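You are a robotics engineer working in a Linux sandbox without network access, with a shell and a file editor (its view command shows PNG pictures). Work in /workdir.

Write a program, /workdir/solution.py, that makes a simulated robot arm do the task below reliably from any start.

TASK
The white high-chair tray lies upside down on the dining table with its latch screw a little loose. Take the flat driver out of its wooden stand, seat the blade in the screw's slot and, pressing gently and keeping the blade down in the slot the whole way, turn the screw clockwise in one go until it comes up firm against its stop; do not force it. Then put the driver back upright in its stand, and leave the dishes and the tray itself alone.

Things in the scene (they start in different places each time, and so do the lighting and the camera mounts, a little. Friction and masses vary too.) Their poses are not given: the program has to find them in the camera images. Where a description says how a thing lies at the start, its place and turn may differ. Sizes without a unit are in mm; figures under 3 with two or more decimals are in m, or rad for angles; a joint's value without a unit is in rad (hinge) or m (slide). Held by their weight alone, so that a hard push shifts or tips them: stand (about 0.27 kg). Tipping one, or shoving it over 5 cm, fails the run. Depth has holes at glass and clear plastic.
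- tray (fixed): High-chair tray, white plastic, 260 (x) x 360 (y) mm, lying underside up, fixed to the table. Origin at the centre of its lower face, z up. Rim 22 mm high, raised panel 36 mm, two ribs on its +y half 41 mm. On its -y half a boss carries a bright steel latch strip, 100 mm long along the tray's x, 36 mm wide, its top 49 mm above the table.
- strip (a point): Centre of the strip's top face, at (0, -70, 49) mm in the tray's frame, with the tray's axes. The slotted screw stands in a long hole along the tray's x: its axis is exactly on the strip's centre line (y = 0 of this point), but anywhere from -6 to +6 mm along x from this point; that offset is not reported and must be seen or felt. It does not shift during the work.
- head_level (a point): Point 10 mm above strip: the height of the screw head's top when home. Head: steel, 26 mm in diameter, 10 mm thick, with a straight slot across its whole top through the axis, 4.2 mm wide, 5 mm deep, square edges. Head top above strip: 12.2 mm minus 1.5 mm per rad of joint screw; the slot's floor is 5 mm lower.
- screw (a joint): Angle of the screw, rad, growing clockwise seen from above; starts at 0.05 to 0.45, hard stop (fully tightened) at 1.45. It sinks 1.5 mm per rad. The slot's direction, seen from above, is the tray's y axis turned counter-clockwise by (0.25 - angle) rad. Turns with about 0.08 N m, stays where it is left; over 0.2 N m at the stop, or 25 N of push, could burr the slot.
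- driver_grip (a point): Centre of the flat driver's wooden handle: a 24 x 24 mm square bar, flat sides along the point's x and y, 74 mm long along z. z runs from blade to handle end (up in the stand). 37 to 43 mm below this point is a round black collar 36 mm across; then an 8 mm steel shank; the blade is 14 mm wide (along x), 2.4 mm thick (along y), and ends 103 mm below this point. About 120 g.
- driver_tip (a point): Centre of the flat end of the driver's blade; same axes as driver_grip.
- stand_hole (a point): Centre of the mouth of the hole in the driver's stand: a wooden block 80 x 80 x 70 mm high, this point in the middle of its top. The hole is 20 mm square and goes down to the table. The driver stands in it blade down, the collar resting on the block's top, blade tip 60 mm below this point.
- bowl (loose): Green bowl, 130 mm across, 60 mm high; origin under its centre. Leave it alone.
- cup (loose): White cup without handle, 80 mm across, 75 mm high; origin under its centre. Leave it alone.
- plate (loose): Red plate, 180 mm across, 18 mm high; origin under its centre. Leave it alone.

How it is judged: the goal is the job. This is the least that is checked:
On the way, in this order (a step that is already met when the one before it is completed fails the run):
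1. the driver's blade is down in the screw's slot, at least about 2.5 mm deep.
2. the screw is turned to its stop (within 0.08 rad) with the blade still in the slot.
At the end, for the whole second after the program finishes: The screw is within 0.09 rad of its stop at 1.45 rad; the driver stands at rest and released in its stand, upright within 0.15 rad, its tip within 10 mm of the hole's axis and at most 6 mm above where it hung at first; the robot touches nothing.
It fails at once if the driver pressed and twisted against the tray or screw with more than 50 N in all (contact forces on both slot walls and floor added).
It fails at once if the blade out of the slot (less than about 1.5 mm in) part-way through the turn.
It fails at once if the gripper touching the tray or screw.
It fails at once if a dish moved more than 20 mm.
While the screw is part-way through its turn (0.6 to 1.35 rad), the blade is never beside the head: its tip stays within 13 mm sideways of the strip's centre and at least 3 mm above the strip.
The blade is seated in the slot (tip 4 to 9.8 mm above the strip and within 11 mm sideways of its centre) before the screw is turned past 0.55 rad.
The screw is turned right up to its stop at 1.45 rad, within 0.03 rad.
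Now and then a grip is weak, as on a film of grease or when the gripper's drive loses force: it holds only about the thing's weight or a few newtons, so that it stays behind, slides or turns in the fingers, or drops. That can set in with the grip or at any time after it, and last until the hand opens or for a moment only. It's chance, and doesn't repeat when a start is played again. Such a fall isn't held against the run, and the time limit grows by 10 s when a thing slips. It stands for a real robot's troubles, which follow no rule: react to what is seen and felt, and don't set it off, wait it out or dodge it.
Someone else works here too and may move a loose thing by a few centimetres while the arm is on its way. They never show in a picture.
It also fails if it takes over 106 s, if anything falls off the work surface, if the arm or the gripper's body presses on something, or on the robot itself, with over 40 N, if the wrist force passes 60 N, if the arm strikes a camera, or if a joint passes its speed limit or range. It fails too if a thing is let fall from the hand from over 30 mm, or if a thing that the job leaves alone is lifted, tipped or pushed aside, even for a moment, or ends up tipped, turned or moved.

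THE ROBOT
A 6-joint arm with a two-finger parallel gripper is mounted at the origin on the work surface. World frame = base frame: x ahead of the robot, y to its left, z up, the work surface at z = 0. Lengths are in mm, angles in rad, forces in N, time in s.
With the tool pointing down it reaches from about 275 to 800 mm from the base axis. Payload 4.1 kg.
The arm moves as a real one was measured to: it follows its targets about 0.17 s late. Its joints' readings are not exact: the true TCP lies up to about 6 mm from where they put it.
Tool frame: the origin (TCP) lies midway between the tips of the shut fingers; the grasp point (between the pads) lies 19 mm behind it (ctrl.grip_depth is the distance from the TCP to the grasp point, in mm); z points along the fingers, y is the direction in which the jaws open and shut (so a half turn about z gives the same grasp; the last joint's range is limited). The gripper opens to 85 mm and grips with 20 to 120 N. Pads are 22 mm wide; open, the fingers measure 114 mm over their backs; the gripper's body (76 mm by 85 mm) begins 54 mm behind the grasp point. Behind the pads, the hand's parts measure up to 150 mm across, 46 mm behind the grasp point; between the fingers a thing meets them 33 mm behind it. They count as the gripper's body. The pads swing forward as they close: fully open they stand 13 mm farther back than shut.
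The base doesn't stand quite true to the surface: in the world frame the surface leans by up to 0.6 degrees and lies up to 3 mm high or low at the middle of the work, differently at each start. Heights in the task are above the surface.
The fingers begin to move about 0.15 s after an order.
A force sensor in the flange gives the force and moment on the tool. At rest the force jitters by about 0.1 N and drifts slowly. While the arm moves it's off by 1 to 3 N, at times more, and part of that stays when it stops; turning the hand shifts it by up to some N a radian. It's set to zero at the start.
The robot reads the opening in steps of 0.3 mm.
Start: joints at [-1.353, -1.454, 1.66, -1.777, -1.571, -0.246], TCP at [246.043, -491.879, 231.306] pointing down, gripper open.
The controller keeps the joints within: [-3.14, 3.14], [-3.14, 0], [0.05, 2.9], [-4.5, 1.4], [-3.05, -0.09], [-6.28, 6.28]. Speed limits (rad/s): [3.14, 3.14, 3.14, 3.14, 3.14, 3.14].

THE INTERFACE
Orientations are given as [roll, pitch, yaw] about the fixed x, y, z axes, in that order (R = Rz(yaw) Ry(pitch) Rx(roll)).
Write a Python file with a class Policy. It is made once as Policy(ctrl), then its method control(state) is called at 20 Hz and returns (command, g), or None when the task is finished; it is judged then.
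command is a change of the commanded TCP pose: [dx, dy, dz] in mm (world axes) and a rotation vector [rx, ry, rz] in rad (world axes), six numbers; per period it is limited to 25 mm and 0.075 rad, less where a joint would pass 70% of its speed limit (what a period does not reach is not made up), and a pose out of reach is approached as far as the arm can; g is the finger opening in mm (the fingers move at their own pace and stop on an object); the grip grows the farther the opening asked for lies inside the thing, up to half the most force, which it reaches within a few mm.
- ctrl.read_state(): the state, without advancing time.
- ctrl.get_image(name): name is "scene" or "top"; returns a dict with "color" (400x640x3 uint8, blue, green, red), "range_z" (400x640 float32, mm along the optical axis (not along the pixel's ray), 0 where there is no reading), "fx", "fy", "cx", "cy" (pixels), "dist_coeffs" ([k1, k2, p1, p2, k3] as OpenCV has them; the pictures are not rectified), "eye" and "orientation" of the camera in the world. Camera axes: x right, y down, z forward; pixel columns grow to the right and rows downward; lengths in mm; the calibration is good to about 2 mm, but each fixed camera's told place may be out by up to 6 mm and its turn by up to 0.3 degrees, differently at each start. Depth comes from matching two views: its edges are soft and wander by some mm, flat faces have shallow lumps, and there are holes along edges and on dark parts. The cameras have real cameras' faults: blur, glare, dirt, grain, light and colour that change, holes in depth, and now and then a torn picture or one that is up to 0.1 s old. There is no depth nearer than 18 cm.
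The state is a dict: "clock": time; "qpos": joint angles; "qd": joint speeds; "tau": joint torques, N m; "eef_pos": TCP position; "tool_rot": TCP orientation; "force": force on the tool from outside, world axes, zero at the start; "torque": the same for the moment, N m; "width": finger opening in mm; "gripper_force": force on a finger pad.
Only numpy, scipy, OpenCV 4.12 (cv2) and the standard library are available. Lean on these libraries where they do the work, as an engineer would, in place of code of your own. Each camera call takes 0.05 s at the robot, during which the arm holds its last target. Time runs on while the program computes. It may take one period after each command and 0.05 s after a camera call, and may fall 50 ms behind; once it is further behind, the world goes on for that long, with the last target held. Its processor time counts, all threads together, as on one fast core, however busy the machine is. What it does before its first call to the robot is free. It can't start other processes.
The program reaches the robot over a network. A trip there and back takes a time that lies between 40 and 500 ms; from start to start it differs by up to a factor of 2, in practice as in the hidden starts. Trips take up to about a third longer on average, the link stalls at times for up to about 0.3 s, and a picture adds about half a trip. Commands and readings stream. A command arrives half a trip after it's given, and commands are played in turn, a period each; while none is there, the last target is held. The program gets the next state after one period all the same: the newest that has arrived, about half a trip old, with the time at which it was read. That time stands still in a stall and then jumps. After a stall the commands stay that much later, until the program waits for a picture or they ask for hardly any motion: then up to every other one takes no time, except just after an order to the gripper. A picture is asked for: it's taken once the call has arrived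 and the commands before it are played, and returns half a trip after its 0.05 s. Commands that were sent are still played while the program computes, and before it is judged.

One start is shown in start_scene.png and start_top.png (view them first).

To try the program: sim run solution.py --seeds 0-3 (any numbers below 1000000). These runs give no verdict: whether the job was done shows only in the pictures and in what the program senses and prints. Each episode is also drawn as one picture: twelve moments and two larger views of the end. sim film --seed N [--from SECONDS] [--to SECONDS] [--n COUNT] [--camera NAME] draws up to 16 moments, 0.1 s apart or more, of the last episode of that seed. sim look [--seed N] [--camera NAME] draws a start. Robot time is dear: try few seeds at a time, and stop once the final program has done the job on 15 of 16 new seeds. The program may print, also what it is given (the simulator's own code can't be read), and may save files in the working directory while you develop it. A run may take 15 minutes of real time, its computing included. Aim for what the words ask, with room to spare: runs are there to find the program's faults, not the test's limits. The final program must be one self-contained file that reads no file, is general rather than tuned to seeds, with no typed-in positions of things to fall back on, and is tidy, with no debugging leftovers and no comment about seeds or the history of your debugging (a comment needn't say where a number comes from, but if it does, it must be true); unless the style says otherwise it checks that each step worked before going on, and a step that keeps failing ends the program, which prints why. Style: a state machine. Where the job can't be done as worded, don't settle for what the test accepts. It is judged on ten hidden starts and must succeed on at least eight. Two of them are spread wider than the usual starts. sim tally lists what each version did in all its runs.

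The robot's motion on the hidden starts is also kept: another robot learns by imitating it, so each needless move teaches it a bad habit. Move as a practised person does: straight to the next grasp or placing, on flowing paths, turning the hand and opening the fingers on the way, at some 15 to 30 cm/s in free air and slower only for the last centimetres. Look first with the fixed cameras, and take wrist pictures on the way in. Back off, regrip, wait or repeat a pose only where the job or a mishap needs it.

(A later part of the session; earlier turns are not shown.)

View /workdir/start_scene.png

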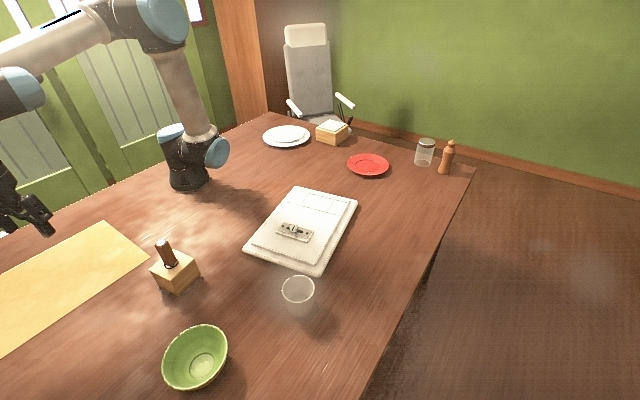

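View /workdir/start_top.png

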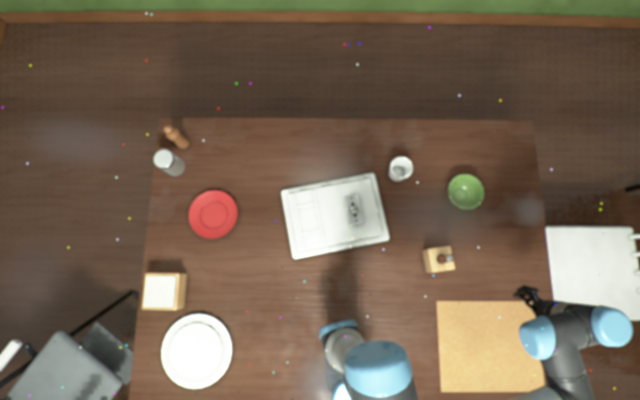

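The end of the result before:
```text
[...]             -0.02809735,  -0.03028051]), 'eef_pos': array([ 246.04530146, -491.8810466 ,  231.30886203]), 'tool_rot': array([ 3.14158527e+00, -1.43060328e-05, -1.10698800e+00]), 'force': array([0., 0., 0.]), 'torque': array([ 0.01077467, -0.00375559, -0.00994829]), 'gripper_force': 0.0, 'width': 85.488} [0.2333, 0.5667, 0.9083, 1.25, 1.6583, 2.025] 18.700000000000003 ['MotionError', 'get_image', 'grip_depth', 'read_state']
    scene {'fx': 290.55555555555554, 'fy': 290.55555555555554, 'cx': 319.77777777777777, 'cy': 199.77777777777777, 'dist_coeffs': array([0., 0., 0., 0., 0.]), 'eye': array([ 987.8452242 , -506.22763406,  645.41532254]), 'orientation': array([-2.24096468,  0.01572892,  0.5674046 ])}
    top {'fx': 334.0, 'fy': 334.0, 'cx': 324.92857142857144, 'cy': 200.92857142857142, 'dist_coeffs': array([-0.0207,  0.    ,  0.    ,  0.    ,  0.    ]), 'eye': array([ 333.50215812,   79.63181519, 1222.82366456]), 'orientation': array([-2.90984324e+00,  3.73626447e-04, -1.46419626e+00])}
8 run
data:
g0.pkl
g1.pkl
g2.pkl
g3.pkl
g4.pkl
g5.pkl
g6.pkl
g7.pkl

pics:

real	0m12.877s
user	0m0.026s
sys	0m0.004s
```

```bash
cd /workdir; cat > viz.py <<'E'
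import numpy as np, cv2, pickle
from scipy.spatial.transform import Rotation as Rot
def cloud(im):
    h,w=im['range_z'].shape
    u,v=np.meshgrid(np.arange(w,dtype=np.float32),np.arange(h,dtype=np.float32))
    K=np.array([[im['fx'],0,im['cx']],[0,im['fy'],im['cy']],[0,0,1]])
    n=cv2.undistortPoints(np.stack([u,v],-1).reshape(-1,1,2),K,np.array(im['dist_coeffs'])).reshape(h,w,2)
    z=im['range_z']
    P=np.concatenate([n*z[...,None],z[...,None]],-1)
    R=Rot.from_euler('xyz',im['orientation']).as_matrix()
    W=P@R.T+im['eye']; W[z<=0]=np.nan
    return W
def proj(im,P):
    R=Rot.from_euler('xyz',im['orientation']).as_matrix()
    c=(np.asarray(P,float)-im['eye'])@R
    x=c[...,0]/c[...,2]; y=c[...,1]/c[...,2]; k=1+im['dist_coeffs'][0]*(x*x+y*y)
    return np.stack([x*k*im['fx']+im['cx'],y*k*im['fy']+im['cy']],-1)
def hcol(z,lo=-10,hi=160):
    c=cv2.applyColorMap(np.clip((np.nan_to_num(z)-lo)/(hi-lo)*255,0,255).astype(np.uint8),cv2.COLORMAP_TURBO); c[np.isnan(z)]=0; return c
E
python3 - <<'E'
from viz import *
D=[pickle.load(open(f'data/g{i}.pkl','rb')) for i in range(8)]
cv2.imwrite('a.png',np.vstack([np.hstack([D[r*3+c]['im'][0][1]['color'] if r*3+c<8 else D[0]['im'][2][1]['color'] for c in range(3)]) for r in range(3)]))
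cv2.imwrite('b.png',np.vstack([np.hstack([D[r*3+c]['im'][1][1]['color'] if r*3+c<8 else D[0]['im'][3][1]['color'] for c in range(3)]) for r in range(3)]))
d=D[1]
cv2.imwrite('c.png',np.vstack([np.hstack([cv2.resize(x,None,fx=1.5,fy=1.5,interpolation=0) for x in (d['im'][k][1]['color'],hcol(cloud(d['im'][k][1])[...,2]))]) for k in (0,1)]))
E
```

View /workdir/a.png

View /workdir/b.png

View /workdir/c.png

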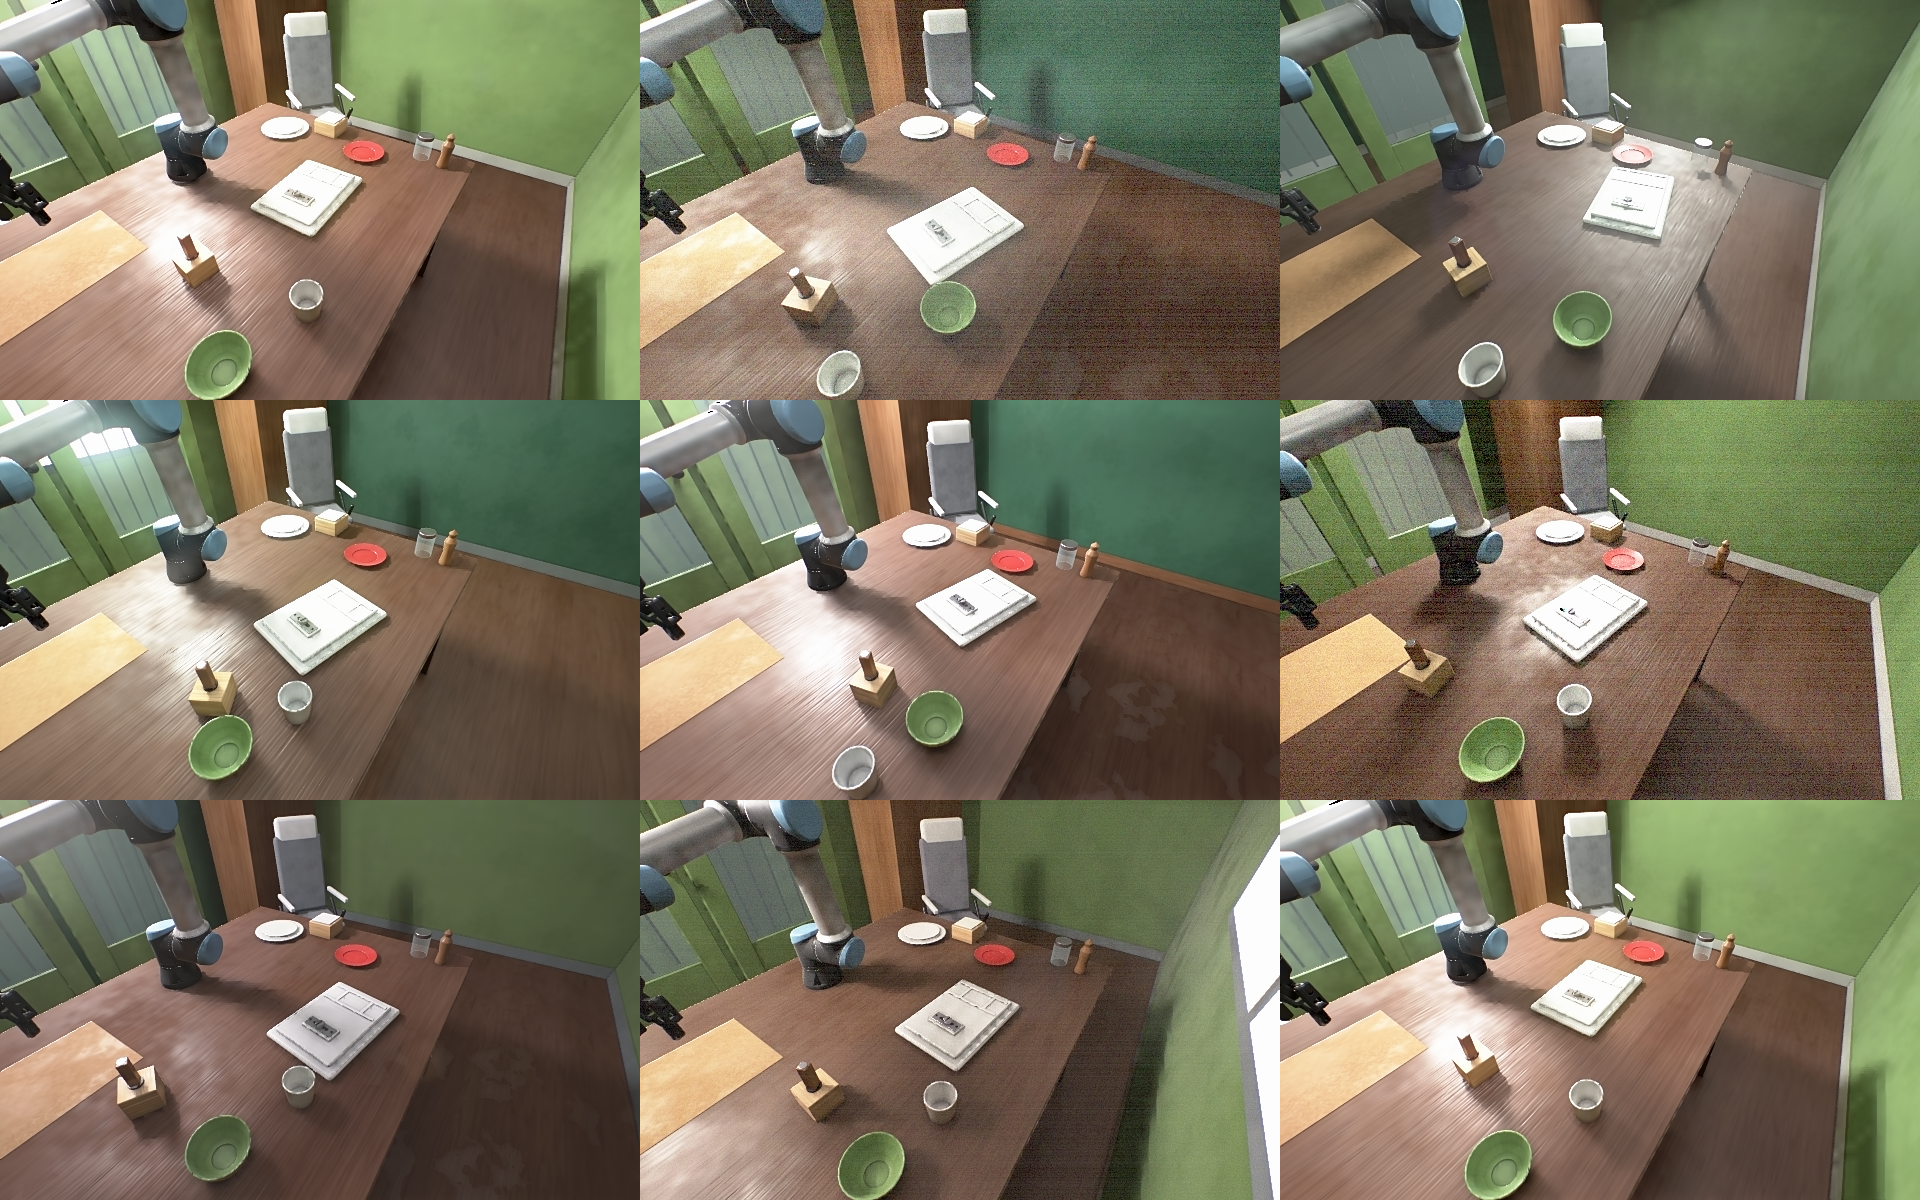

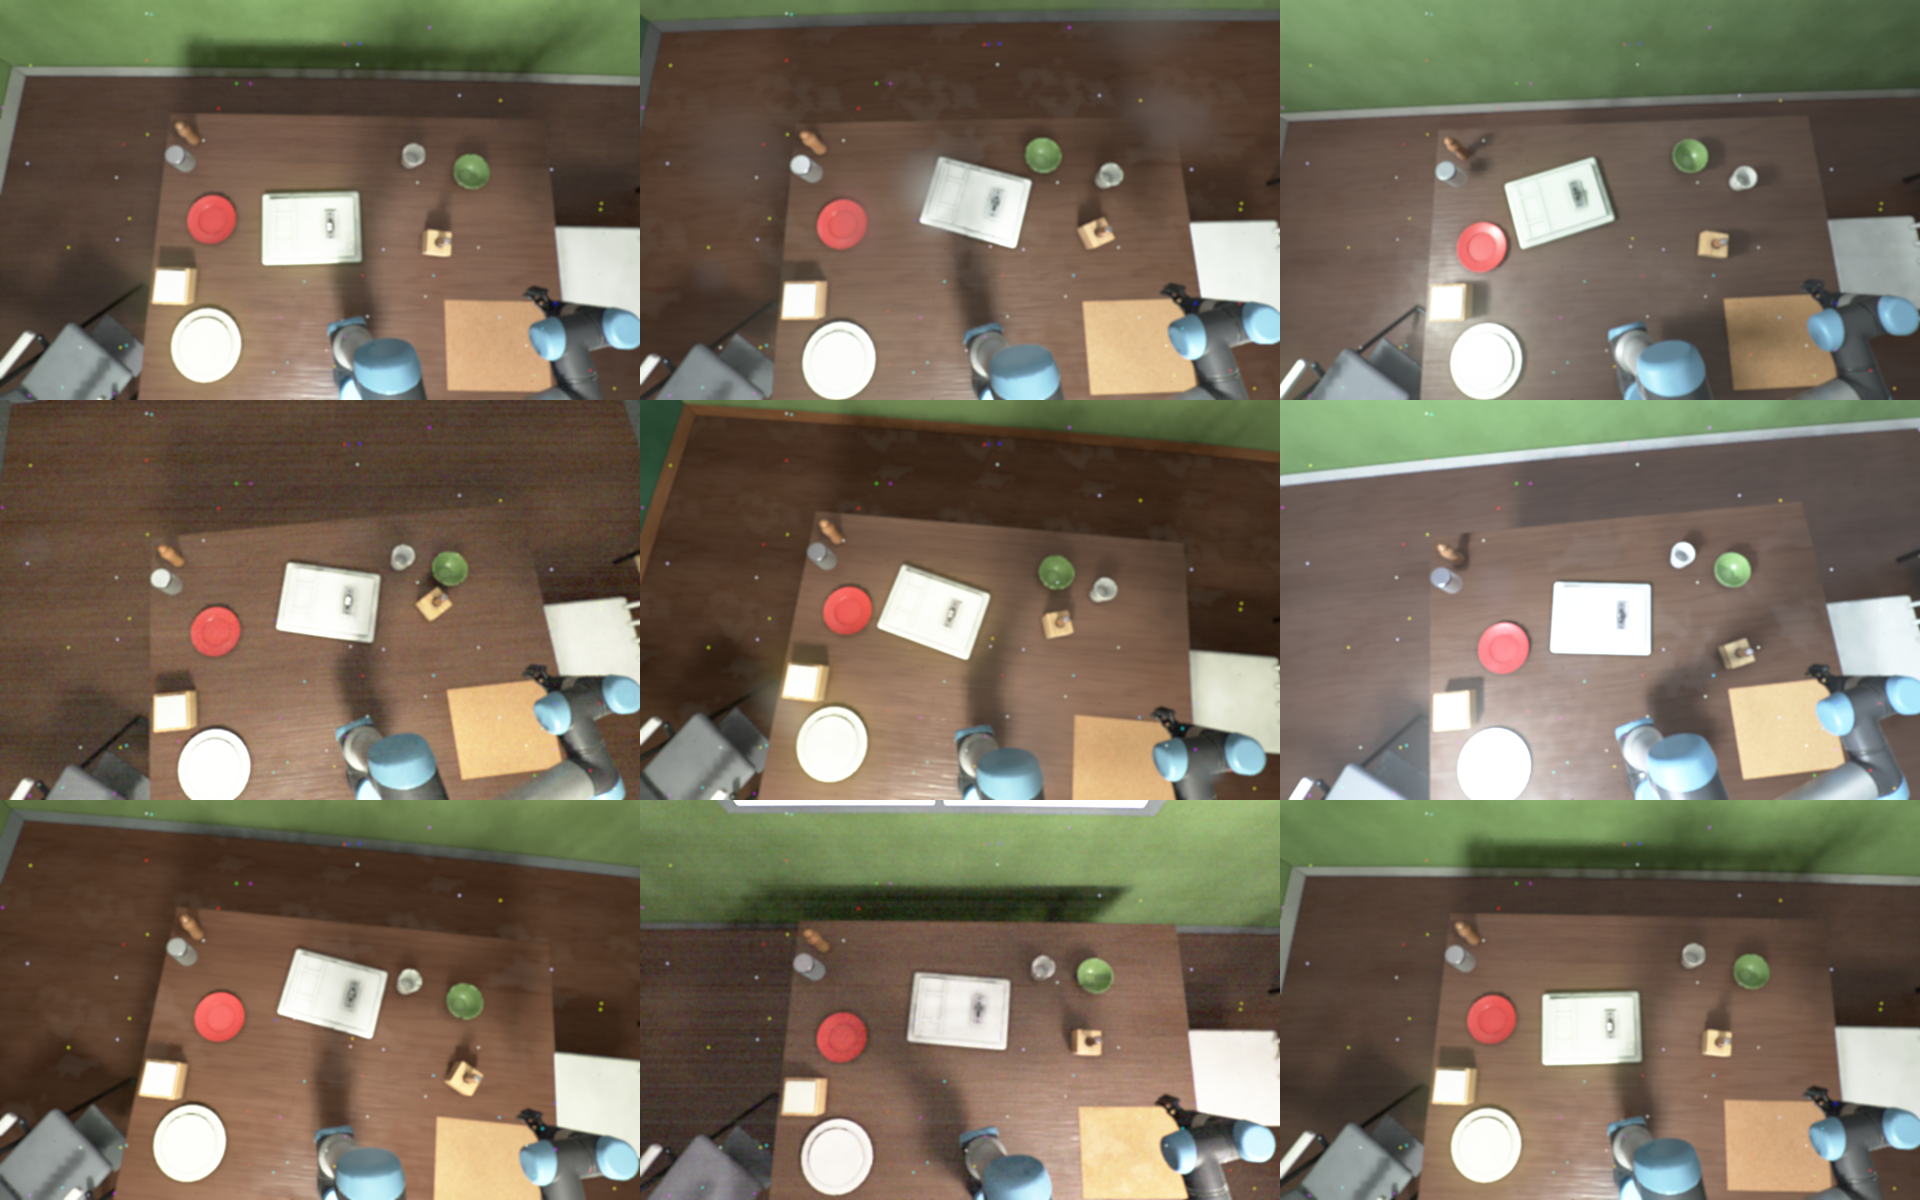

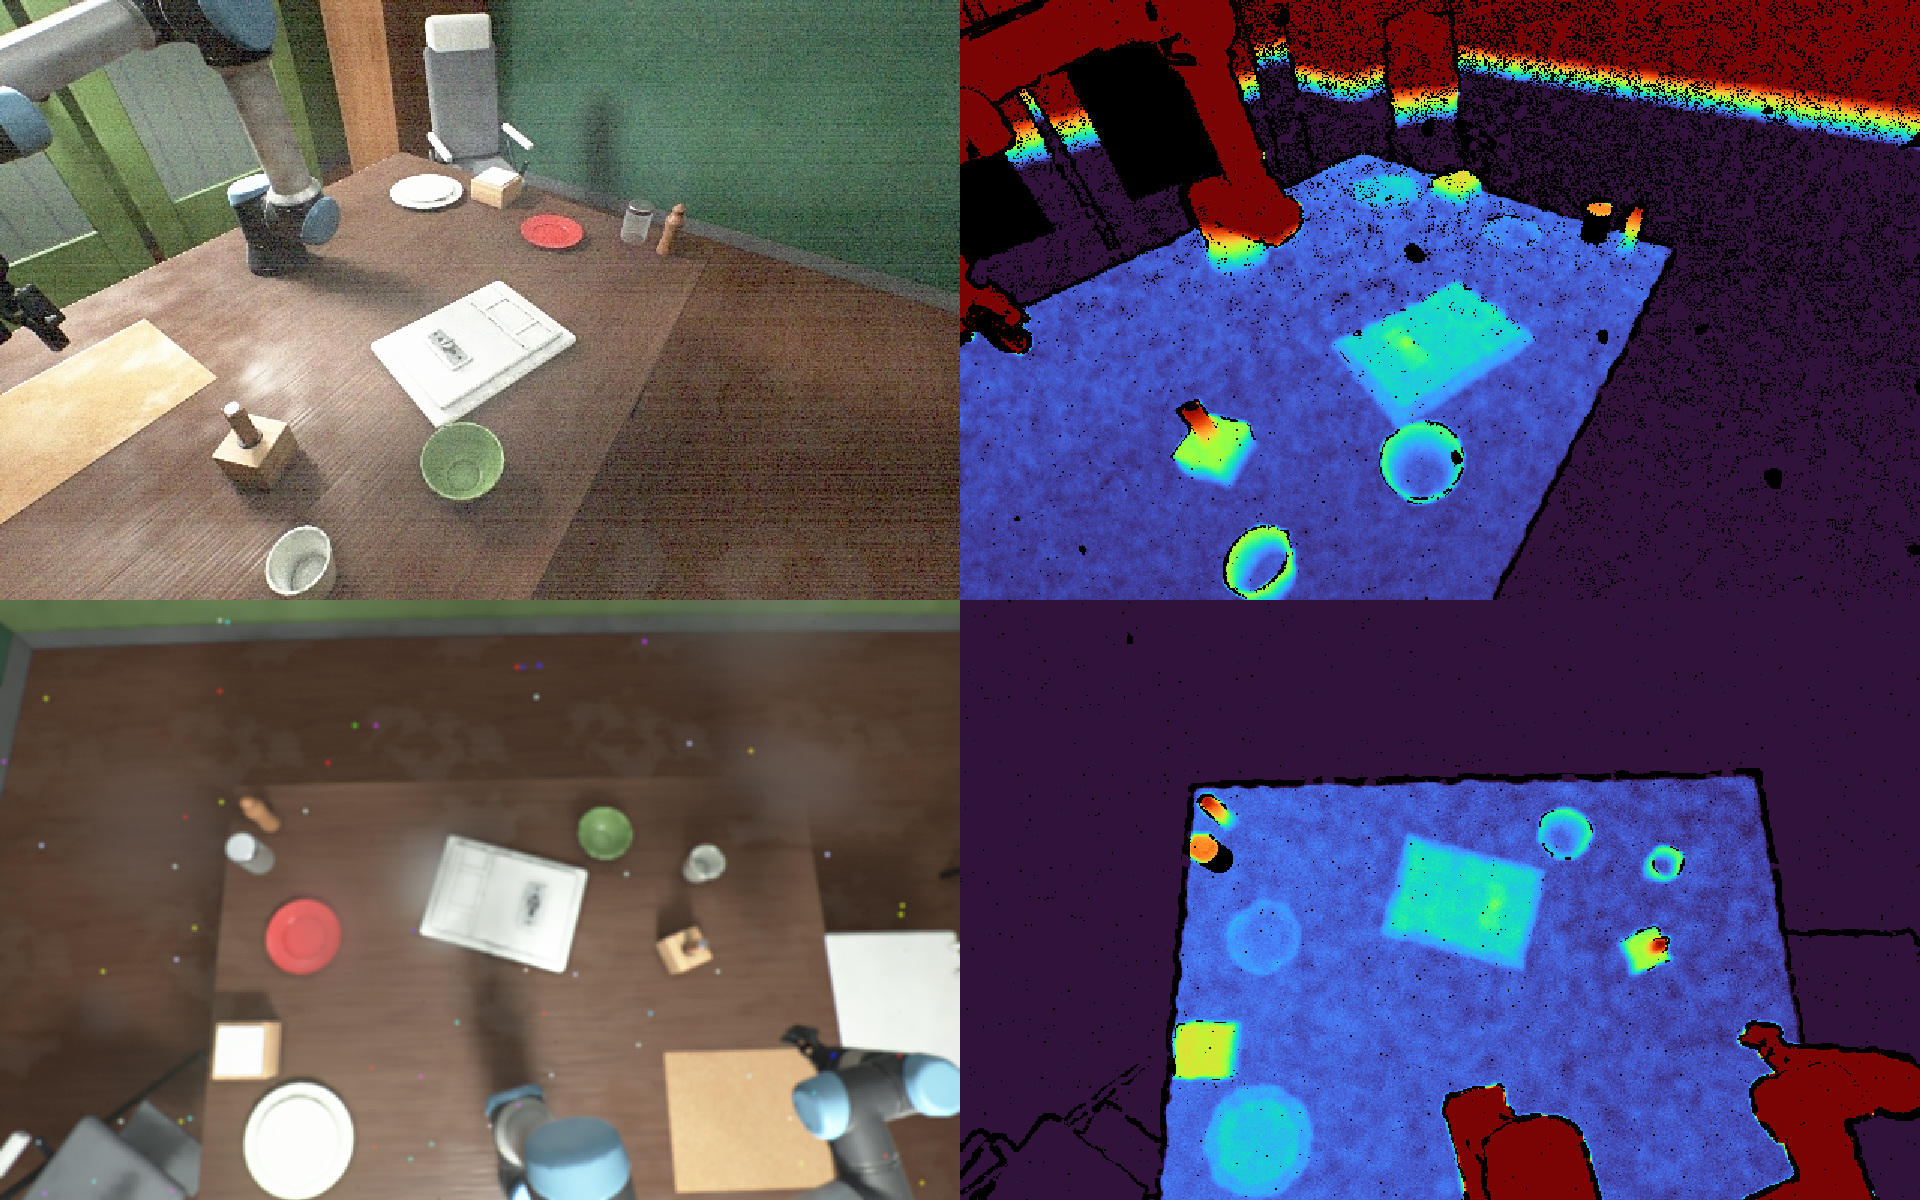

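```bash
cd /workdir; cat > z.py <<'E'
from viz import *
D=[pickle.load(open(f'data/g{i}.pkl','rb')) for i in range(8)]
rows=[];rows2=[]
for d in D:
    W=cloud(d['im'][1][1]); 
    m=(W[...,2]>110)&(W[...,2]<170)&(W[...,0]>330)&(W[...,0]<750)&(W[...,1]<-100)&(W[...,1]>-480)
    c=np.median(W[m],0); c[2]=90
    m=(W[...,2]>46)&(W[...,2]<70)&(W[...,0]>330)&(W[...,0]<750)&(W[...,1]>-130)&(W[...,1]<300)
    s=np.median(W[m],0); print(c,s)
    def crop(k,p,r,avg=True):
        u,v=proj(d['im'][k][1],p).astype(int)
        im=np.mean([d['im'][k+2*j][1]['color'] for j in range(3)],0).astype(np.uint8)
        return cv2.resize(im[v-r:v+r,u-r:u+r],(480,480),interpolation=cv2.INTER_CUBIC)
    rows.append(np.vstack([crop(0,c,40),crop(1,c,24)])); rows2.append(np.vstack([crop(0,s,24),crop(1,s,24)]))
cv2.imwrite('a.png',np.vstack([np.hstack(rows[:4]),np.hstack(rows[4:])]))
cv2.imwrite('b.png',np.vstack([np.hstack(rows2[:4]),np.hstack(rows2[4:])]))
E
python3 z.py
```

View /workdir/a.png

View /workdir/b.png

```text
[ 446.68539122 -282.64159555   90.        ] [496.91536109  93.90186291  49.1347034 ]
[ 484.61146427 -366.6477551    90.        ] [598.48911226  19.74774031  48.45624683]
[ 439.26213032 -275.48284679   90.        ] [635.43493182 205.4953286   48.60654561]
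[ 565.07646012 -310.28573912   90.        ] [611.22227705   2.6947902   50.89860585]
[ 556.8063967  -233.68520153   90.        ] [554.17044891 155.70622542  49.75899965]
[ 369.67709048 -347.64123965   90.        ] [540.90305892  40.83074349  50.44578973]
[ 390.53675564 -391.84924902   90.        ] [638.29327782  19.80905057  49.91486341]
[ 472.6839389  -343.09153137   90.        ] [575.53032905  92.40064837  48.89938443]
```

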